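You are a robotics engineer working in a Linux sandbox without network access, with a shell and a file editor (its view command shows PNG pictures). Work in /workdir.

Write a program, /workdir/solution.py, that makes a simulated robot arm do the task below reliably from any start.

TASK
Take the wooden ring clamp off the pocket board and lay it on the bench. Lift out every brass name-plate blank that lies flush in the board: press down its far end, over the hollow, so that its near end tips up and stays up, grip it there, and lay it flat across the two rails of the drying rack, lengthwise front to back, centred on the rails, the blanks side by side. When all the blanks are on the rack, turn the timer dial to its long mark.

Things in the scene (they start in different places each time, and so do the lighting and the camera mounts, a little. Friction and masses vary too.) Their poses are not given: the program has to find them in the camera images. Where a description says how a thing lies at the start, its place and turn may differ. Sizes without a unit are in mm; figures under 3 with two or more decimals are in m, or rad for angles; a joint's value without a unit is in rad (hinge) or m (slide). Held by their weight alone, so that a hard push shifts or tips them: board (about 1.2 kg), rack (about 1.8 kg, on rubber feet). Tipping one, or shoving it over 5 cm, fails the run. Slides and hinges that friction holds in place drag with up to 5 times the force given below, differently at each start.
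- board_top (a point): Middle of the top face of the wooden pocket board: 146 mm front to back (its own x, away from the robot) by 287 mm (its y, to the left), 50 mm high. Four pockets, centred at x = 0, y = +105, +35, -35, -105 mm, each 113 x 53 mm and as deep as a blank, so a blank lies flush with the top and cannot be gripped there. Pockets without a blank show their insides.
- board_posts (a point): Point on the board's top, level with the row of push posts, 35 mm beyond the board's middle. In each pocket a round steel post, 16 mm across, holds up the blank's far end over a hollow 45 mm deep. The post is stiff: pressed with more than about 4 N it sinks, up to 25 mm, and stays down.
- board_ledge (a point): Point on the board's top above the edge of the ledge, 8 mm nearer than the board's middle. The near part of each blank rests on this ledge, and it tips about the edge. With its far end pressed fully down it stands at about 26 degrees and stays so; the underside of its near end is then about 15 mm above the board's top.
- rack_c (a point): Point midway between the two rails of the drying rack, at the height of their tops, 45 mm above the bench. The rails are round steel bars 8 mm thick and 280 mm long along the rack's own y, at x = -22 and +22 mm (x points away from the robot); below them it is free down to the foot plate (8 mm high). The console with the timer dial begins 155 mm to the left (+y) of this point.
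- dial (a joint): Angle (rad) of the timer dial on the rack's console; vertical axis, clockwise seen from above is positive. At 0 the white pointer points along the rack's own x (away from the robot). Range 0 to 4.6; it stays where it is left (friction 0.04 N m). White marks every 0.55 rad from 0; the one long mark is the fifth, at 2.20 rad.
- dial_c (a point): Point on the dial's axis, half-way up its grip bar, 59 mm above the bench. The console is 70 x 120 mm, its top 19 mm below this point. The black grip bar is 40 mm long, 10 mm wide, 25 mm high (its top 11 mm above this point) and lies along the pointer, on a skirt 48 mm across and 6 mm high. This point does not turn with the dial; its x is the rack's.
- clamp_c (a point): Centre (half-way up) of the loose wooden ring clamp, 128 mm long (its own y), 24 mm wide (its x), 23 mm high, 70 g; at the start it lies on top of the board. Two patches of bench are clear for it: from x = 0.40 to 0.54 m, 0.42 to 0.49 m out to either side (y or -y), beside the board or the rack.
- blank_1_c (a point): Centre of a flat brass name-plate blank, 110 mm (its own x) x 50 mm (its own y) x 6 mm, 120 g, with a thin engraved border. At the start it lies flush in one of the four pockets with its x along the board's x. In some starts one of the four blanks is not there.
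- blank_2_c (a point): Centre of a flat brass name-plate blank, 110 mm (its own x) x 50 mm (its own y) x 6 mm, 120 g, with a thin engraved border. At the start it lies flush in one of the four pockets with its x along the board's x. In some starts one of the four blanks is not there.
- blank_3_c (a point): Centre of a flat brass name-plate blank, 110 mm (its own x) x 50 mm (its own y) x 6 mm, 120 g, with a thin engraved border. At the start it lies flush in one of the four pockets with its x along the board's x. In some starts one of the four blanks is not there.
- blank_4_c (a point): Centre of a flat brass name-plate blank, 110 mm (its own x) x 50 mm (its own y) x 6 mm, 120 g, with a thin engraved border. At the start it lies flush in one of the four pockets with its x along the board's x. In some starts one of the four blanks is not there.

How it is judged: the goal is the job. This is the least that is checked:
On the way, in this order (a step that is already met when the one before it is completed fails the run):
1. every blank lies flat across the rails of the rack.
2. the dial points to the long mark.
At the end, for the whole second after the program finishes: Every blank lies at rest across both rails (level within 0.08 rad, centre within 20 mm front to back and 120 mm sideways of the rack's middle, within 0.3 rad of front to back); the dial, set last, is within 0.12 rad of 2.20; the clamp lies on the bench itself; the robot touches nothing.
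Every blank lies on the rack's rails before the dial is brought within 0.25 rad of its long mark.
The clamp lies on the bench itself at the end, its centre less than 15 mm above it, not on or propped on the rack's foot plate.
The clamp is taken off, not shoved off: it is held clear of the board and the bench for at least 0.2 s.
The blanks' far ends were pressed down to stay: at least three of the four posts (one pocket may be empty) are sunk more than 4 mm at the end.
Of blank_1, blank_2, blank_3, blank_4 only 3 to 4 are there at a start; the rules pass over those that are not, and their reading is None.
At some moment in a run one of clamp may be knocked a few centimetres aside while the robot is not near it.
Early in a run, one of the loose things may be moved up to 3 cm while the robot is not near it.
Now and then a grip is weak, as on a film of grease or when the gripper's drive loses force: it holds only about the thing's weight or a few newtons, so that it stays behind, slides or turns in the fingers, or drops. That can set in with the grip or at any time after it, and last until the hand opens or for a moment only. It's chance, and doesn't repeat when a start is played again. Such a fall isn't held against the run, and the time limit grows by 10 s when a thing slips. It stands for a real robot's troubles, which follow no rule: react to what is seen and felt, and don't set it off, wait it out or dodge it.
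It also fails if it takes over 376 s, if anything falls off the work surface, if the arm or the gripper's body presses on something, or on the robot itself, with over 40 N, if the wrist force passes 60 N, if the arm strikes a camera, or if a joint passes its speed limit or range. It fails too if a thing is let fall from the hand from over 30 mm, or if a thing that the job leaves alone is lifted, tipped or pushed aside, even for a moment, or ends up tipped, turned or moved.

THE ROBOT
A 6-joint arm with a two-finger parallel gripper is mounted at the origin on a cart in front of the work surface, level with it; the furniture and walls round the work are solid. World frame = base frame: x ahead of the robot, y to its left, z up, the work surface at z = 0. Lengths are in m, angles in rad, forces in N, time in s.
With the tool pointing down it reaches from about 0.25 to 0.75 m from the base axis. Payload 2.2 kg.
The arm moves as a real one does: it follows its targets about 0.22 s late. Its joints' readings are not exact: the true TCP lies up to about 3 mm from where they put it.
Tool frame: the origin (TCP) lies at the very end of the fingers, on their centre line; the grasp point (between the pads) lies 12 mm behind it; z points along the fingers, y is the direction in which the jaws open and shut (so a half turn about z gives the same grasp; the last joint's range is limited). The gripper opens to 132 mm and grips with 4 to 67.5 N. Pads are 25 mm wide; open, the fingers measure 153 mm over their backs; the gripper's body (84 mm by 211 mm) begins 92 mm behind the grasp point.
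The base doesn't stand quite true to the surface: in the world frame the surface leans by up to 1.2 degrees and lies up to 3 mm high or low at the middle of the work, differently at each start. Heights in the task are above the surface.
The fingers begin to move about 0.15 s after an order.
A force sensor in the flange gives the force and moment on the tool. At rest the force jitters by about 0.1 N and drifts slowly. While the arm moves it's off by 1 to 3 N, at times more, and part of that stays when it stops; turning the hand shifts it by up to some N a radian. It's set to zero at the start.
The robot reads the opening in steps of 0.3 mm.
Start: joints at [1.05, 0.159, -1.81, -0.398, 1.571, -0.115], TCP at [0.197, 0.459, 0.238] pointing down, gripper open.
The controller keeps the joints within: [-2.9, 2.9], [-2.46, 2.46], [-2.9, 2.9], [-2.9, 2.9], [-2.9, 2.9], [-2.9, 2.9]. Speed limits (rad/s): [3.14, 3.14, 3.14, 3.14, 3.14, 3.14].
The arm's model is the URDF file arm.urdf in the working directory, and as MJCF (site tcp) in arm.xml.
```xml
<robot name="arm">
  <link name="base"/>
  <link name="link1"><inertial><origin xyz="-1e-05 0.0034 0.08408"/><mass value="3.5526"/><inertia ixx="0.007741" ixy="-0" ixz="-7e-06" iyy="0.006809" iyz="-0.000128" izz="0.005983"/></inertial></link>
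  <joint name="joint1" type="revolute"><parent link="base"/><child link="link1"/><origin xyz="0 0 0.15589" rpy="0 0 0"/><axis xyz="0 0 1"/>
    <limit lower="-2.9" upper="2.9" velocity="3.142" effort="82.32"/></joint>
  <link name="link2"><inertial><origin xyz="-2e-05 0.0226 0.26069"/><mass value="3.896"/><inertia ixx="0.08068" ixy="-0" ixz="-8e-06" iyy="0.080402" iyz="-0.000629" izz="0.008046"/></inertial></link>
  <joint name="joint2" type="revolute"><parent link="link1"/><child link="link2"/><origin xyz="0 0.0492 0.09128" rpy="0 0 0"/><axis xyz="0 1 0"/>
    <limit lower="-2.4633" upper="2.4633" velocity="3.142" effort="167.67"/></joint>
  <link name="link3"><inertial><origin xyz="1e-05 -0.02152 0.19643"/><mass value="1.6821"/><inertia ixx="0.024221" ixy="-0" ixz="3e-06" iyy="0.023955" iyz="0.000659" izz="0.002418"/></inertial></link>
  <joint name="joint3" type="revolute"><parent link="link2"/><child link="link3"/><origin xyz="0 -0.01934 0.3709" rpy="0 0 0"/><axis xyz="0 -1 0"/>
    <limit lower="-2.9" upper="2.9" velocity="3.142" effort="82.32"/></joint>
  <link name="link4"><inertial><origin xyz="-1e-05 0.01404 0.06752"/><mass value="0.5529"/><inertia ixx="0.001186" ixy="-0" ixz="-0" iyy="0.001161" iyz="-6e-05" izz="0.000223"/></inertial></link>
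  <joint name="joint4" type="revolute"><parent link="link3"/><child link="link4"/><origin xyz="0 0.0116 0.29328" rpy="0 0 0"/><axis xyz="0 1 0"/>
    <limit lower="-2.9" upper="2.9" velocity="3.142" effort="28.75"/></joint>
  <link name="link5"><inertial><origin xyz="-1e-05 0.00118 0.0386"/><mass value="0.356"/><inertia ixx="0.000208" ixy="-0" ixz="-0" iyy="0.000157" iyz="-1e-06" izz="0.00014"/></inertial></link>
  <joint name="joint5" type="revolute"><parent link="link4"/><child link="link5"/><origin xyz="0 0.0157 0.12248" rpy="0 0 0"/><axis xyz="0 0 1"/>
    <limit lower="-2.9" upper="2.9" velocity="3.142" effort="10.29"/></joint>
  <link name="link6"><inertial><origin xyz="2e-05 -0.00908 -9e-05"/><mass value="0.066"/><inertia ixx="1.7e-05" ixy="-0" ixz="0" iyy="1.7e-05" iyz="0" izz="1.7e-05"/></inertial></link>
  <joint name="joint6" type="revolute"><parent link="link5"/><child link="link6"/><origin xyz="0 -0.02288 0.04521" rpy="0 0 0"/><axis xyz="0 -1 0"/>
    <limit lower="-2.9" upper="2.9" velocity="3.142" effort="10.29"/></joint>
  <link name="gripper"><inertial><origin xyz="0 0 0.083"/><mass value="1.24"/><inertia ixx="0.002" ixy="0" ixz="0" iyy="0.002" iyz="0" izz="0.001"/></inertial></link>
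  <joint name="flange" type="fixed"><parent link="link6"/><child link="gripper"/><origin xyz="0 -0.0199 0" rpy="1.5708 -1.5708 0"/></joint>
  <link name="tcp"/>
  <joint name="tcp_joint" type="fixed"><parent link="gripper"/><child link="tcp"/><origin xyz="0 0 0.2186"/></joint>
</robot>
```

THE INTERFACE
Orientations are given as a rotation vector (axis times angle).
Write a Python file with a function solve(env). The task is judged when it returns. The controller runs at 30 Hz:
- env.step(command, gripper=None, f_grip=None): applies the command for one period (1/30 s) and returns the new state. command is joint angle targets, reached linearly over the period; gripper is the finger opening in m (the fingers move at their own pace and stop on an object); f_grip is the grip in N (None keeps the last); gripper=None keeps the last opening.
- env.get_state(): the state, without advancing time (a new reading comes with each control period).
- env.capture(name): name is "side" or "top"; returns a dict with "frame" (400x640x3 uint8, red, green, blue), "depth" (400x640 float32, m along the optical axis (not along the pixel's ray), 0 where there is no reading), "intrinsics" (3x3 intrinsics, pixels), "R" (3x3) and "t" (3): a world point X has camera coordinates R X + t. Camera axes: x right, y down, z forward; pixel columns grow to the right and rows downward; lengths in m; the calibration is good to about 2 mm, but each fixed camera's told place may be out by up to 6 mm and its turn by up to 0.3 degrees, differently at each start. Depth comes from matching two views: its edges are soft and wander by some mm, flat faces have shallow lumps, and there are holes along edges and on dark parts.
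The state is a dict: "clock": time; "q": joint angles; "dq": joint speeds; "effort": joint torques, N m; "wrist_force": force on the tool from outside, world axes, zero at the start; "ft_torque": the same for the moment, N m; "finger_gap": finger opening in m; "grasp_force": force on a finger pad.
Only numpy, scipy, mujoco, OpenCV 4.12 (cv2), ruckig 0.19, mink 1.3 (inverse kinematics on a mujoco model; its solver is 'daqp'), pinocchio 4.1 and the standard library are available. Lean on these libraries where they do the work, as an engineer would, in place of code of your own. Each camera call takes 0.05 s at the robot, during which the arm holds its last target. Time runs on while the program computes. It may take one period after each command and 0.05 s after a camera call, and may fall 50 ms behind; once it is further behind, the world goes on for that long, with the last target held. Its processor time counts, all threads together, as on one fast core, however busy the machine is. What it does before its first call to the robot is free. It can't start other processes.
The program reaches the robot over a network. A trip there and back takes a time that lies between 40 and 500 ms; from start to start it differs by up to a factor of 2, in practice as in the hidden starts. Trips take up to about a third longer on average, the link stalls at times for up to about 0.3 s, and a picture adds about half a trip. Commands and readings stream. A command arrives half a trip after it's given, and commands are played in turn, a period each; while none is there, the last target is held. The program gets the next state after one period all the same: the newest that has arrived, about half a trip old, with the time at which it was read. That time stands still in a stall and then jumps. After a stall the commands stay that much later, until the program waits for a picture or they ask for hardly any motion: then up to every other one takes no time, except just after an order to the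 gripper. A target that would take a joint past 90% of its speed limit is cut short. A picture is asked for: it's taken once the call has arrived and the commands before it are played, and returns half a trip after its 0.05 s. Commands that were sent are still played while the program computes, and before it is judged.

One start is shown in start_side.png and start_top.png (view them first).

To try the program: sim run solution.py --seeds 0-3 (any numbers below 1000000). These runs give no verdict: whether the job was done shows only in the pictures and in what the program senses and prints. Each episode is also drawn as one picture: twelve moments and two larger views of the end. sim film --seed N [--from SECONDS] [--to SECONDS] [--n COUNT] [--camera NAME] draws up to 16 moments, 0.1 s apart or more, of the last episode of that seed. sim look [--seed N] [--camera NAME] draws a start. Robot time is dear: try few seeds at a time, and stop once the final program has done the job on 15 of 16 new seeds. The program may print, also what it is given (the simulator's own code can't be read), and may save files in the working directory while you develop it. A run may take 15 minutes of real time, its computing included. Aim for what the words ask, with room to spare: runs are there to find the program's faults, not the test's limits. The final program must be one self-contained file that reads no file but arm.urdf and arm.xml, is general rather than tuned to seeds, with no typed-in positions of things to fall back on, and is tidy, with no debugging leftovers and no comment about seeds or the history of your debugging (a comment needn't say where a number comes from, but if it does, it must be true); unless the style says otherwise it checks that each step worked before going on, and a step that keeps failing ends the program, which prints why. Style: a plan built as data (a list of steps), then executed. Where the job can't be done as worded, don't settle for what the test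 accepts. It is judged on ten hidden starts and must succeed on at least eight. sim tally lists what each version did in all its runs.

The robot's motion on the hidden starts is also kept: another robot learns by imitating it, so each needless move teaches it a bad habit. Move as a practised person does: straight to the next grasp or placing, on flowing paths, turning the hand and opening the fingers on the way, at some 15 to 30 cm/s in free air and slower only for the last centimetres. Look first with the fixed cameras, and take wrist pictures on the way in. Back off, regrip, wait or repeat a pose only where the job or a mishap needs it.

View /workdir/start_side.png

View /workdir/start_top.png

```bash
cd /workdir; ls -la; cat arm.xml; sim --help; sim run --help; nproc
```

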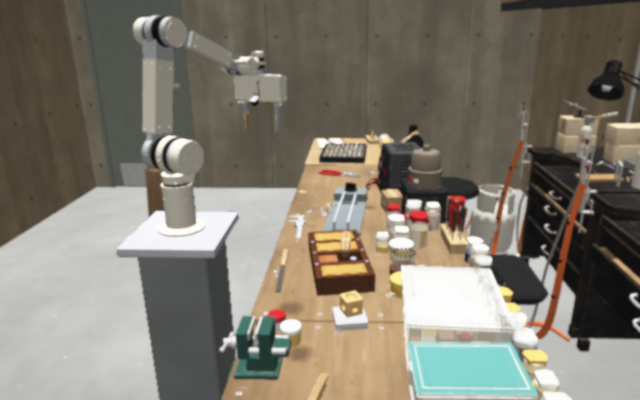

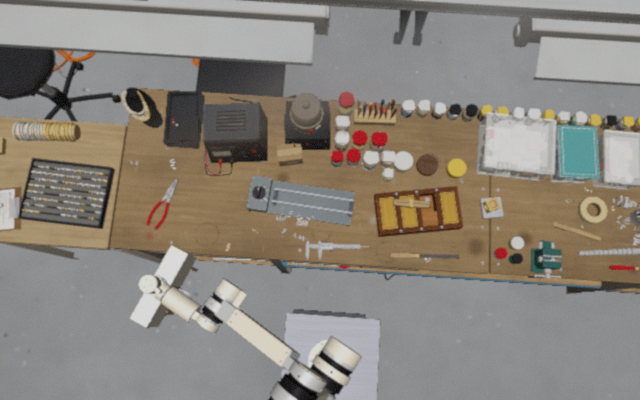

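```text
total 684
drwxr-xr-x  3 agent agent   4096 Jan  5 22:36 .
drwxr-xr-x 23 root  root    4096 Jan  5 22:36 ..
-rw-r--r--  1 agent agent   3021 Jan  1  1970 arm.urdf
-rw-r--r--  1 agent agent   2059 Jan  1  1970 arm.xml
drwxr-xr-x  2 agent agent   4096 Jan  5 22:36 pics
-rw-r--r--  1 agent agent 279706 Jan  1  1970 start_side.png
-rw-r--r--  1 agent agent 395319 Jan  1  1970 start_top.png
<mujoco model="arm">
  <compiler angle="radian" eulerseq="XYZ"/>
  <worldbody>
    <body name="link1" pos="0 0 0.15589" euler="0 0 0">
      <joint name="joint1" axis="0 0 1" range="-2.9 2.9" armature="1.7"/>
      <inertial pos="-1e-05 0.0034 0.08408" mass="3.5526" fullinertia="0.007741 0.006809 0.005983 -0 -7e-06 -0.000128"/>
      <body name="link2" pos="0 0.0492 0.09128" euler="0 0 0">
        <joint name="joint2" axis="0 1 0" range="-2.4633 2.4633" armature="4.17"/>
        <inertial pos="-2e-05 0.0226 0.26069" mass="3.896" fullinertia="0.08068 0.080402 0.008046 -0 -8e-06 -0.000629"/>
        <body name="link3" pos="0 -0.01934 0.3709" euler="0 0 0">
          <joint name="joint3" axis="0 -1 0" range="-2.9 2.9" armature="1.51"/>
          <inertial pos="1e-05 -0.02152 0.19643" mass="1.6821" fullinertia="0.024221 0.023955 0.002418 -0 3e-06 0.000659"/>
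          <body name="link4" pos="0 0.0116 0.29328" euler="0 0 0">
            <joint name="joint4" axis="0 1 0" range="-2.9 2.9" armature="0.213"/>
            <inertial pos="-1e-05 0.01404 0.06752" mass="0.5529" fullinertia="0.001186 0.001161 0.000223 -0 -0 -6e-05"/>
            <body name="link5" pos="0 0.0157 0.12248" euler="0 0 0">
              <joint name="joint5" axis="0 0 1" range="-2.9 2.9" armature="0.0499"/>
              <inertial pos="-1e-05 0.00118 0.0386" mass="0.356" fullinertia="0.000208 0.000157 0.00014 -0 -0 -1e-06"/>
              <body name="link6" pos="0 -0.02288 0.04521" euler="0 0 0">
                <joint name="joint6" axis="0 -1 0" range="-2.9 2.9" armature="0.04"/>
                <inertial pos="2e-05 -0.00908 -9e-05" mass="0.066" fullinertia="1.7e-05 1.7e-05 1.7e-05 -0 0 0"/>
                <body name="gripper" pos="0 -0.0199 0" euler="1.5708 -1.5708 0">
                  <inertial pos="0 0 0.083" mass="1.24" diaginertia="0.002 0.002 0.001"/>
                  <site name="tcp" pos="0 0 0.2186"/>
                </body>
              </body>
            </body>
          </body>
        </body>
      </body>
    </body>
  </worldbody>
</mujoco>usage: sim [-h] {run,look,film,tally} ...

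positional arguments:
  {run,look,film,tally}

options:
  -h, --help            show this help message and exit
usage: sim run [-h] [--seeds SEEDS] [--film] program

positional arguments:
  program

options:
  -h, --help     show this help message and exit
  --seeds SEEDS
  --film
4
```

```bash
cd /workdir; sim look --help; sim film --help; mkdir -p dev data; cat > dev/grab.py <<'E'
import numpy as np, pickle, time, os
def solve(env):
    out={'top':[],'side':[]}
    s=env.get_state(); print(s)
    for i in range(4):
        for n in ('top','side'):
            out[n].append(env.capture(n)); print(n, env.get_state()['clock'])
    k=len(os.listdir('/workdir/data'))
    pickle.dump(out,open('/workdir/data/c_%d.pkl'%int(time.time()*1000),'wb'))
E
sim run dev/grab.py --seeds 0-3; ls data pics
```

```text
usage: sim look [-h] [--seed SEED] [--camera CAMERA]

options:
  -h, --help       show this help message and exit
  --seed SEED
  --camera CAMERA
usage: sim film [-h] [--seed SEED] [--from START] [--to STOP] [--n N]
                [--camera CAMERA]

options:
  -h, --help       show this help message and exit
  --seed SEED
  --from START
  --to STOP
  --n N
  --camera CAMERA
seed 0: ran (4.73 s)
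  peaks (forces smoothed over 0.04 s; joint_speed as a share of its limit): {'wrist_N': 0.18, 'joint_speed': 0.0}
  printed:
    {'clock': 0.0, 'q': array([ 1.05039654,  0.15946364, -1.81058306, -0.39712143,  1.57080324,
           -0.11462151]), 'dq': array([ 0.00081643, -0.0004039 , -0.0012299 ,  0.00051431, -0.00089398,
            0.00013016]), 'effort': array([-5.71625097e-02, -1.58293344e+01,  1.63504973e+01, -2.97207667e+00,
           -6.68503082e-03,  2.07204730e-03]), 'wrist_force': array([0., 0., 0.]), 'ft_torque': array([-3.78508045e-05, -5.32572912e-04,  3.22158893e-04]), 'grasp_force': 0.0, 'finger_gap': 0.132275}
    top 0.2667
    side 0.75
    top 1.15
    side 1.5833
    top 1.9917
    side 2.4333
    top 2.8583
    side 3.2833
seed 1: ran (4.73 s)
  peaks (forces smoothed over 0.04 s; joint_speed as a share of its limit): {'wrist_N': 0.03, 'joint_speed': 0.0}
  printed:
    {'clock': 0.0, 'q': array([ 1.05042254,  0.15945825, -1.81064657, -0.39713791,  1.57081197,
           -0.11459512]), 'dq': array([-0.00017858,  0.00033948, -0.00178005, -0.00067742,  0.00163291,
            0.00110689]), 'effort': array([-2.63750738e-01, -1.54953425e+01,  1.18042478e+01, -2.99300142e+00,
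           -1.29302327e-02,  4.81756885e-03]), 'wrist_force': array([0., 0., 0.]), 'ft_torque': array([0.00617282, 0.00411498, 0.00232599]), 'grasp_force': 0.0, 'finger_gap': 0.132275}
    top 0.2833
    side 0.75
    top 1.15
    side 1.6083
    top 2.0167
    side 2.4333
    top 2.8667
    side 3.3167
seed 2: ran (3.83 s)
  peaks (forces smoothed over 0.04 s; joint_speed as a share of its limit): {'wrist_N': 0.18, 'joint_speed': 0.0}
  printed:
    {'clock': 0.0, 'q': array([ 1.05041611,  0.15947647, -1.8105895 , -0.39712162,  1.57079364,
           -0.11458688]), 'dq': array([-0.00034859, -0.00060755,  0.0013004 ,  0.00106781,  0.00075656,
           -0.00098276]), 'effort': array([-4.09825372e-03, -1.59187881e+01,  1.63228770e+01, -2.96549742e+00,
           -3.33435799e-03, -3.79395117e-03]), 'wrist_force': array([0., 0., 0.]), 'ft_torque': array([-9.47598348e-05,  8.96776304e-04,  6.76253139e-04]), 'grasp_force': 0.0, 'finger_gap': 0.132275}
    top 0.2167
    side 0.5167
    top 0.8417
    side 1.1667
    top 1.4833
    side 1.7917
    top 2.1
    side 2.4417
seed 3: ran (4.27 s)
  peaks (forces smoothed over 0.04 s; joint_speed as a share of its limit): {'wrist_N': 0.17, 'joint_speed': 0.0}
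  printed:
    {'clock': 0.0, 'q': array([ 1.05038339,  0.15947525, -1.81059727, -0.39712653,  1.57080426,
           -0.11460031]), 'dq': array([-0.00057742,  0.00065701,  0.00014258,  0.00022291, -0.00013085,
           -0.00062499]), 'effort': array([ 2.83674109e-01, -1.59440209e+01,  1.63024596e+01, -2.95614833e+00,
            2.57870036e-02, -5.14950407e-04]), 'wrist_force': array([0., 0., 0.]), 'ft_torque': array([-0.00485952,  0.00076113,  0.00370454]), 'grasp_force': 0.0, 'finger_gap': 0.132275}
    top 0.2667
    side 0.6333
    top 0.9833
    side 1.3417
    top 1.7083
    side 2.1083
    top 2.4833
    side 2.8667
4 run
data:
c_1799188649126.pkl
c_1799188649369.pkl
c_1799188649388.pkl
c_1799188649567.pkl

pics:
```

```bash
cd /workdir; cat > dev/v.py <<'E'
import numpy as np,pickle,glob,cv2
np.set_printoptions(precision=4,suppress=True)
def cloud(c,d=None):
    d=c['depth'] if d is None else d
    K=c['intrinsics'];v,u=np.mgrid[:400,:640]
    P=np.stack([(u-K[0,2])/K[0,0]*d,(v-K[1,2])/K[1,1]*d,d],-1)
    return (P-c['t'])@c['R']
rows=[];rows2=[]
for f in sorted(glob.glob('data/c_*')):
    o=pickle.load(open(f,'rb'))
    for n in o:
        c=o[n][0];print(n,c.keys(),c['intrinsics'].ravel(),c['R'].ravel(),-c['R'].T@c['t'])
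        print(np.median(np.abs(o[n][0]['depth']-o[n][1]['depth'])),np.std(o[n][0]['frame'].astype(float)-o[n][1]['frame']))
    for n,sl,r in(('top',np.s_[160:260,230:490],rows),('side',np.s_[170:310,270:410],rows2)):
        c=o[n][0];z=cloud(c)[...,2]
        zi=cv2.applyColorMap(np.clip((z+.02)/.11*255,0,255).astype(np.uint8),cv2.COLORMAP_TURBO);zi[c['depth']==0]=0
        r.append(cv2.resize((np.hstack if n=='top' else np.vstack)([c['frame'][sl][...,::-1],zi[sl]]),None,fx=3.5,fy=3.5,interpolation=cv2.INTER_CUBIC))
cv2.imwrite('pics/a.png',np.vstack(rows));cv2.imwrite('pics/b.png',np.hstack(rows2))
E
python dev/v.py
```

View /workdir/pics/a.png

View /workdir/pics/b.png

```text
top dict_keys(['frame', 'depth', 'intrinsics', 'R', 't']) [520.5604   0.     318.2383   0.     520.5604 207.6166   0.       0.
   1.    ] [-0.0289 -0.9993 -0.0222 -0.9796  0.0327 -0.1982  0.1988  0.016  -0.9799] [0.1535 0.0297 1.8211]
0.0056374073 2.78211080518856
side dict_keys(['frame', 'depth', 'intrinsics', 'R', 't']) [500.3077   0.     334.1475   0.     500.3077 197.8675   0.       0.
   1.    ] [ 0.9989  0.0458 -0.0116  0.0025 -0.2979 -0.9546 -0.0471  0.9535 -0.2977] [ 0.5955 -1.5057  0.5946]
0.0017349124 0.8334213519342771
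top dict_keys(['frame', 'depth', 'intrinsics', 'R', 't']) [520.5604   0.     318.2383   0.     520.5604 207.6166   0.       0.
   1.    ] [-0.019  -0.9998  0.0022 -0.9863  0.0184 -0.164   0.1639 -0.0053 -0.9865] [0.2034 0.0645 1.7995]
0.005836487 2.7760064757113088
side dict_keys(['frame', 'depth', 'intrinsics', 'R', 't']) [500.3077   0.     334.1475   0.     500.3077 197.8675   0.       0.
   1.    ] [ 0.9982  0.0539 -0.0278 -0.0079 -0.3386 -0.9409 -0.0601  0.9394 -0.3376] [ 0.6029 -1.4916  0.6215]
0.0019986331 0.6737275561977537
top dict_keys(['frame', 'depth', 'intrinsics', 'R', 't']) [520.5604   0.     318.2383   0.     520.5604 207.6166   0.       0.
   1.    ] [-0.0029 -0.9999 -0.0101 -0.9802  0.0048 -0.198   0.1981  0.0093 -0.9801] [0.1744 0.0532 1.8016]
0.005495429 2.7130995769359534
side dict_keys(['frame', 'depth', 'intrinsics', 'R', 't']) [500.3077   0.     334.1475   0.     500.3077 197.8675   0.       0.
   1.    ] [ 0.9989  0.0407 -0.0217 -0.0085 -0.3012 -0.9535 -0.0454  0.9527 -0.3006] [ 0.5752 -1.5038  0.5835]
0.0017812848 0.6737979540233625
top dict_keys(['frame', 'depth', 'intrinsics', 'R', 't']) [520.5604   0.     318.2383   0.     520.5604 207.6166   0.       0.
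   1.    ] [-0.0122 -0.9999 -0.0095 -0.9787  0.0139 -0.2047  0.2048  0.0068 -0.9788] [0.1391 0.0441 1.8087]
0.0055913925 2.754854420593239
side dict_keys(['frame', 'depth', 'intrinsics', 'R', 't']) [500.3077   0.     334.1475   0.     500.3077 197.8675   0.       0.
   1.    ] [ 0.9979  0.0451  0.0464  0.0585 -0.3212 -0.9452 -0.0277  0.9459 -0.3232] [ 0.5626 -1.5032  0.603 ]
0.0019910038 0.7641720426713541
```

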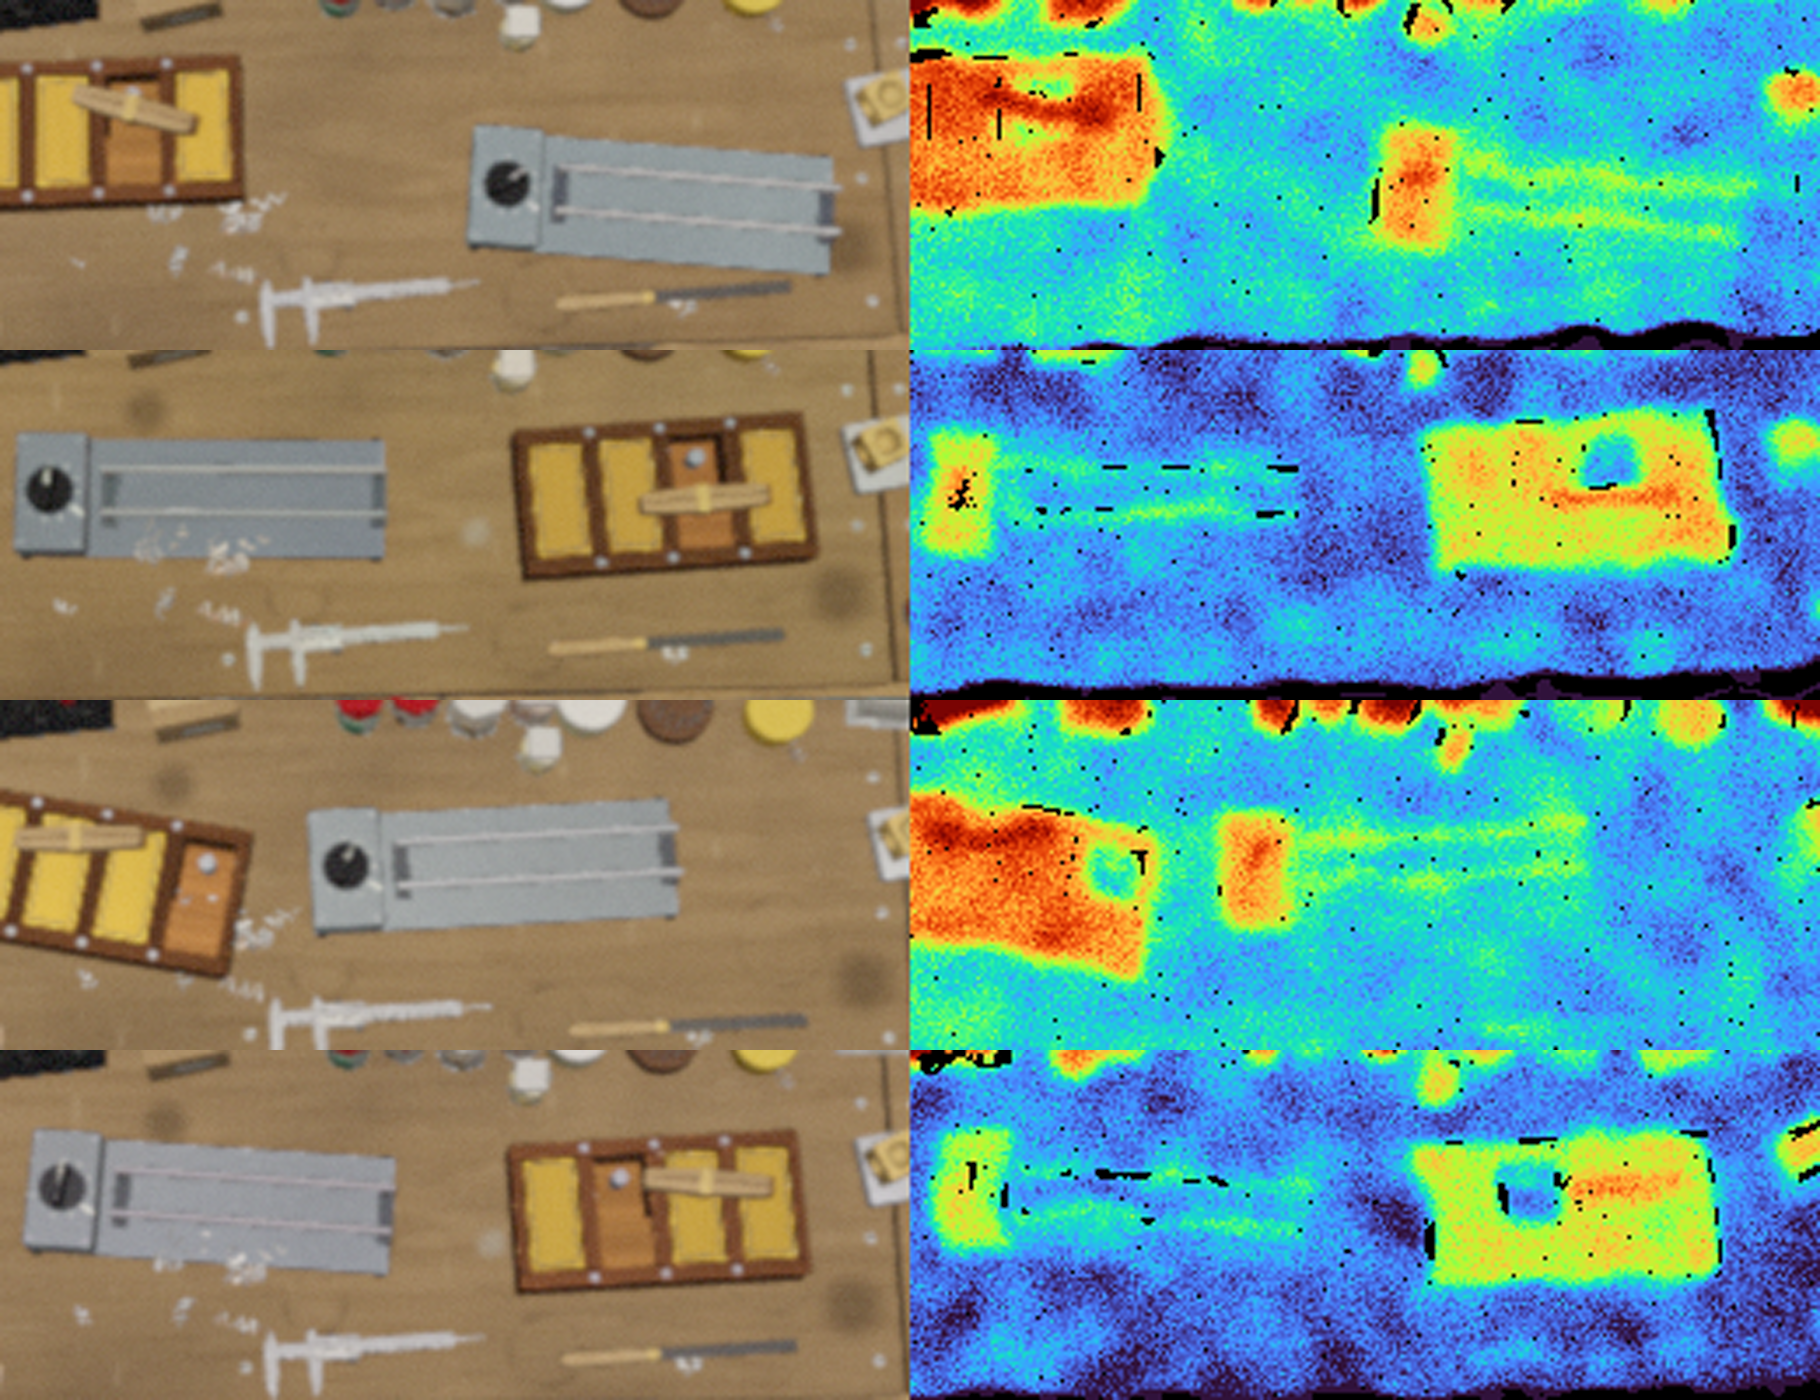

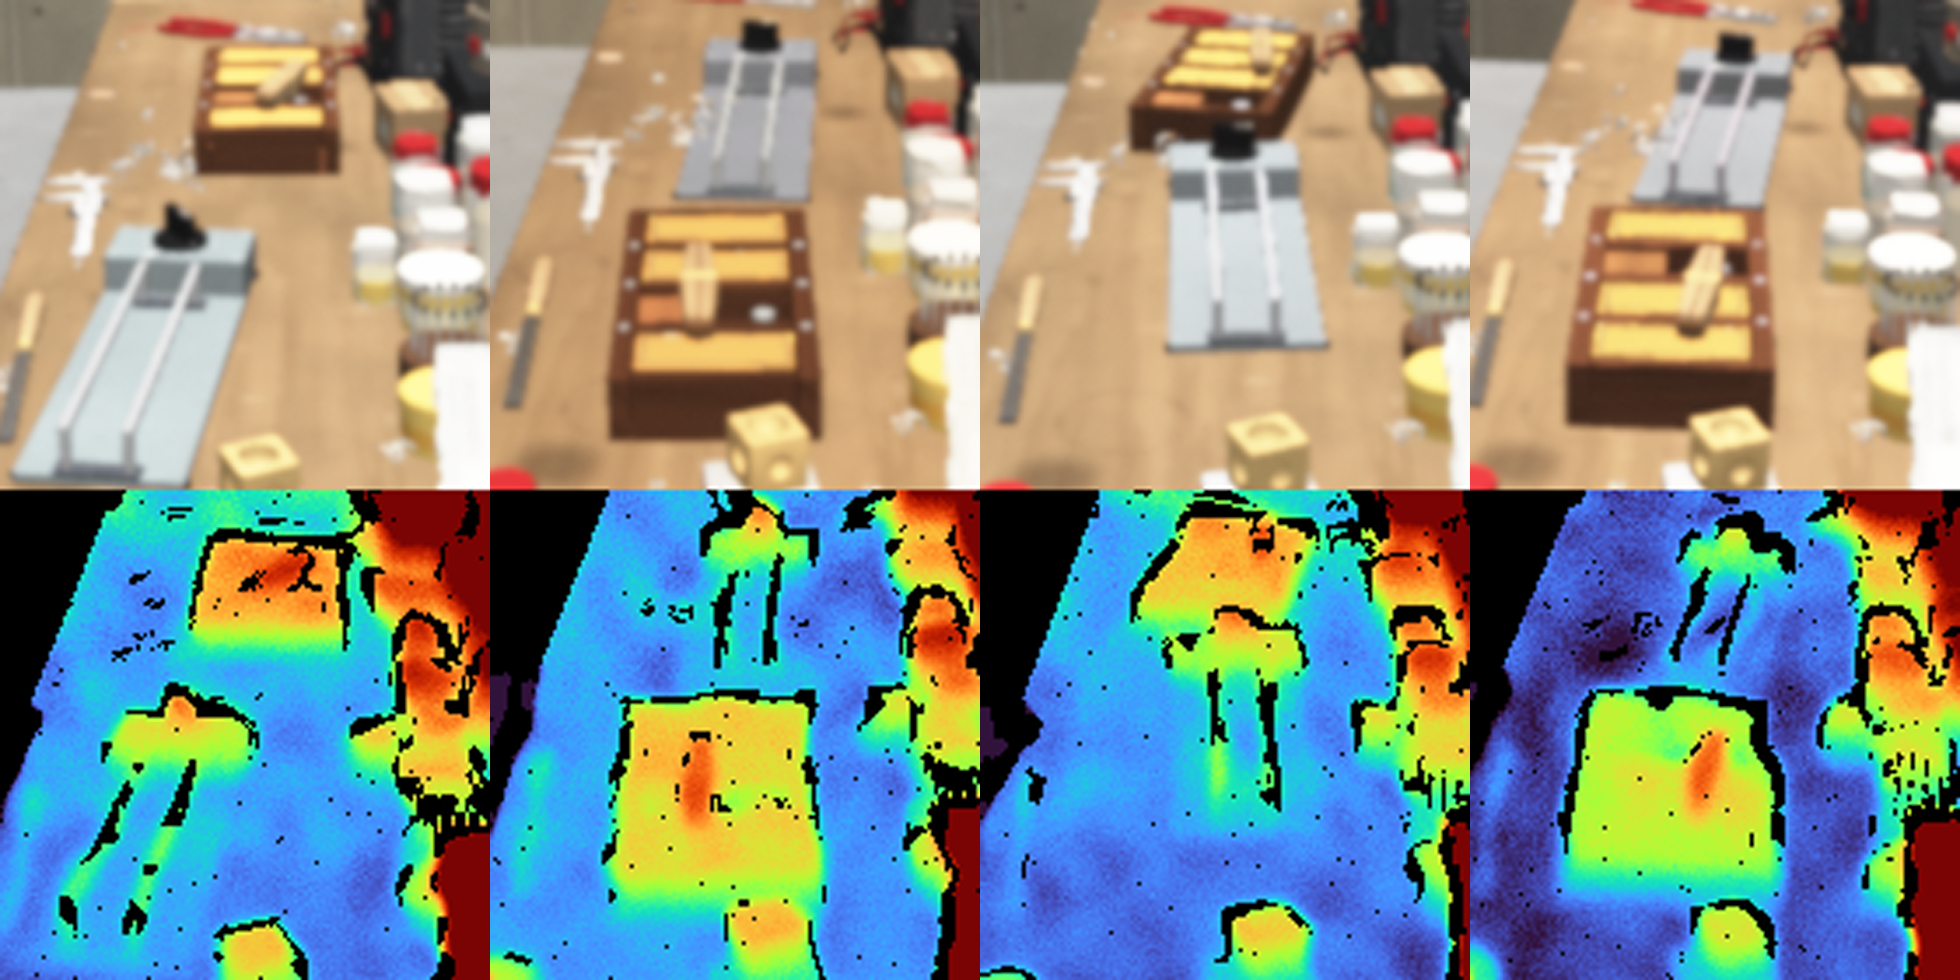

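```bash
cd /workdir; for s in 4 5 6 7 8 9 10 11 12 13 14 15; do sim look --seed $s --camera top; done | tail -2; sim look --seed 4 --camera foo; ls pics
cat > dev/probe.py <<'E'
import numpy as np, pickle, time, mujoco, mink
from scipy.spatial.transform import Rotation as Rot
m=mujoco.MjModel.from_xml_path('arm.xml');cfg=mink.Configuration(m)
task=mink.FrameTask('tcp','site',1.,.5)
def R(p): return Rot.from_euler('ZYX',[p[3],p[4],0]).as_matrix()@np.diag([-1.,1,-1])
def ik(p):
    task.set_target(mink.SE3.from_rotation_and_translation(mink.SO3.from_matrix(R(p)),p[:3]))
    for i in range(2): cfg.integrate_inplace(mink.solve_ik(cfg,[task],1.,'daqp',1e-8),1.)
    return cfg.q.copy()
if __name__=='__main__':
    np.set_printoptions(precision=3,suppress=True)
    cfg.update(np.array([1.05, 0.159, -1.81, -0.398, 1.571, -0.115]));print(cfg.get_transform_frame_to_world('tcp','site').as_matrix())
    p0=np.array([.197,.459,.238,-.4,0])
    for p in ([.55,.25,.1,-1.57,0],[.55,-.3,.1,-1.57,0],[.47,-.45,.1,-1.57,0],[.55,-.3,.1,0,0],[.5,-.3,.05,0,-.45],[.5,.3,.05,0,-.45],[.45,0,.05,0,-.45],[.55,.3,.05,1.57,0]):
        t=time.time()
        for s in np.linspace(0,1,30): q=ik(p0+s*(np.array(p)-p0))
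        p0=np.array(p);print(p,q,(time.time()-t)/30)
E
python dev/probe.py
```

```text
picture: /workdir/pics/look_11.png
picture: /workdir/pics/look_12.png
a.png
b.png
look_1.png
look_10.png
look_11.png
look_12.png
look_2.png
look_3.png
look_4.png
look_5.png
look_6.png
look_7.png
look_8.png
look_9.png
[[ 0.395  0.919 -0.     0.198]
 [ 0.919 -0.395 -0.     0.459]
 [-0.    -0.    -1.     0.238]
 [ 0.     0.     0.     1.   ]]
[0.55, 0.25, 0.1, -1.57, 0] [ 0.332  0.605 -1.674 -0.708  1.571 -1.24 ] 0.00037637551625569664
[0.55, -0.3, 0.1, -1.57, 0] [-0.591  0.652 -1.582 -0.663  1.571 -2.162] 0.0003939231236775716
[0.47, -0.45, 0.1, -1.57, 0] [-0.852  0.705 -1.477 -0.611  1.571 -2.423] 0.0005019585291544597
[0.55, -0.3, 0.1, 0, 0] [-0.21   0.625 -1.626 -0.634  1.368 -2.9  ] 0.00040605068206787107
[0.5, -0.3, 0.05, 0, -0.45] [-0.196  0.79  -2.266 -1.914  1.425 -2.9  ] 0.00033281644185384116
[0.5, 0.3, 0.05, 0, -0.45] [ 0.543  0.795 -2.12  -1.735  1.344 -2.644] 0.000313568115234375
[0.45, 0, 0.05, 0, -0.45] [ 0.135  0.85  -2.617 -2.33   1.428 -2.9  ] 0.00031127134958902993
[0.55, 0.3, 0.05, 1.57, 0] [ 1.108  0.607 -1.919 -0.818  1.193 -2.9  ] 0.0003147602081298828
refused: cameras: side, top
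```

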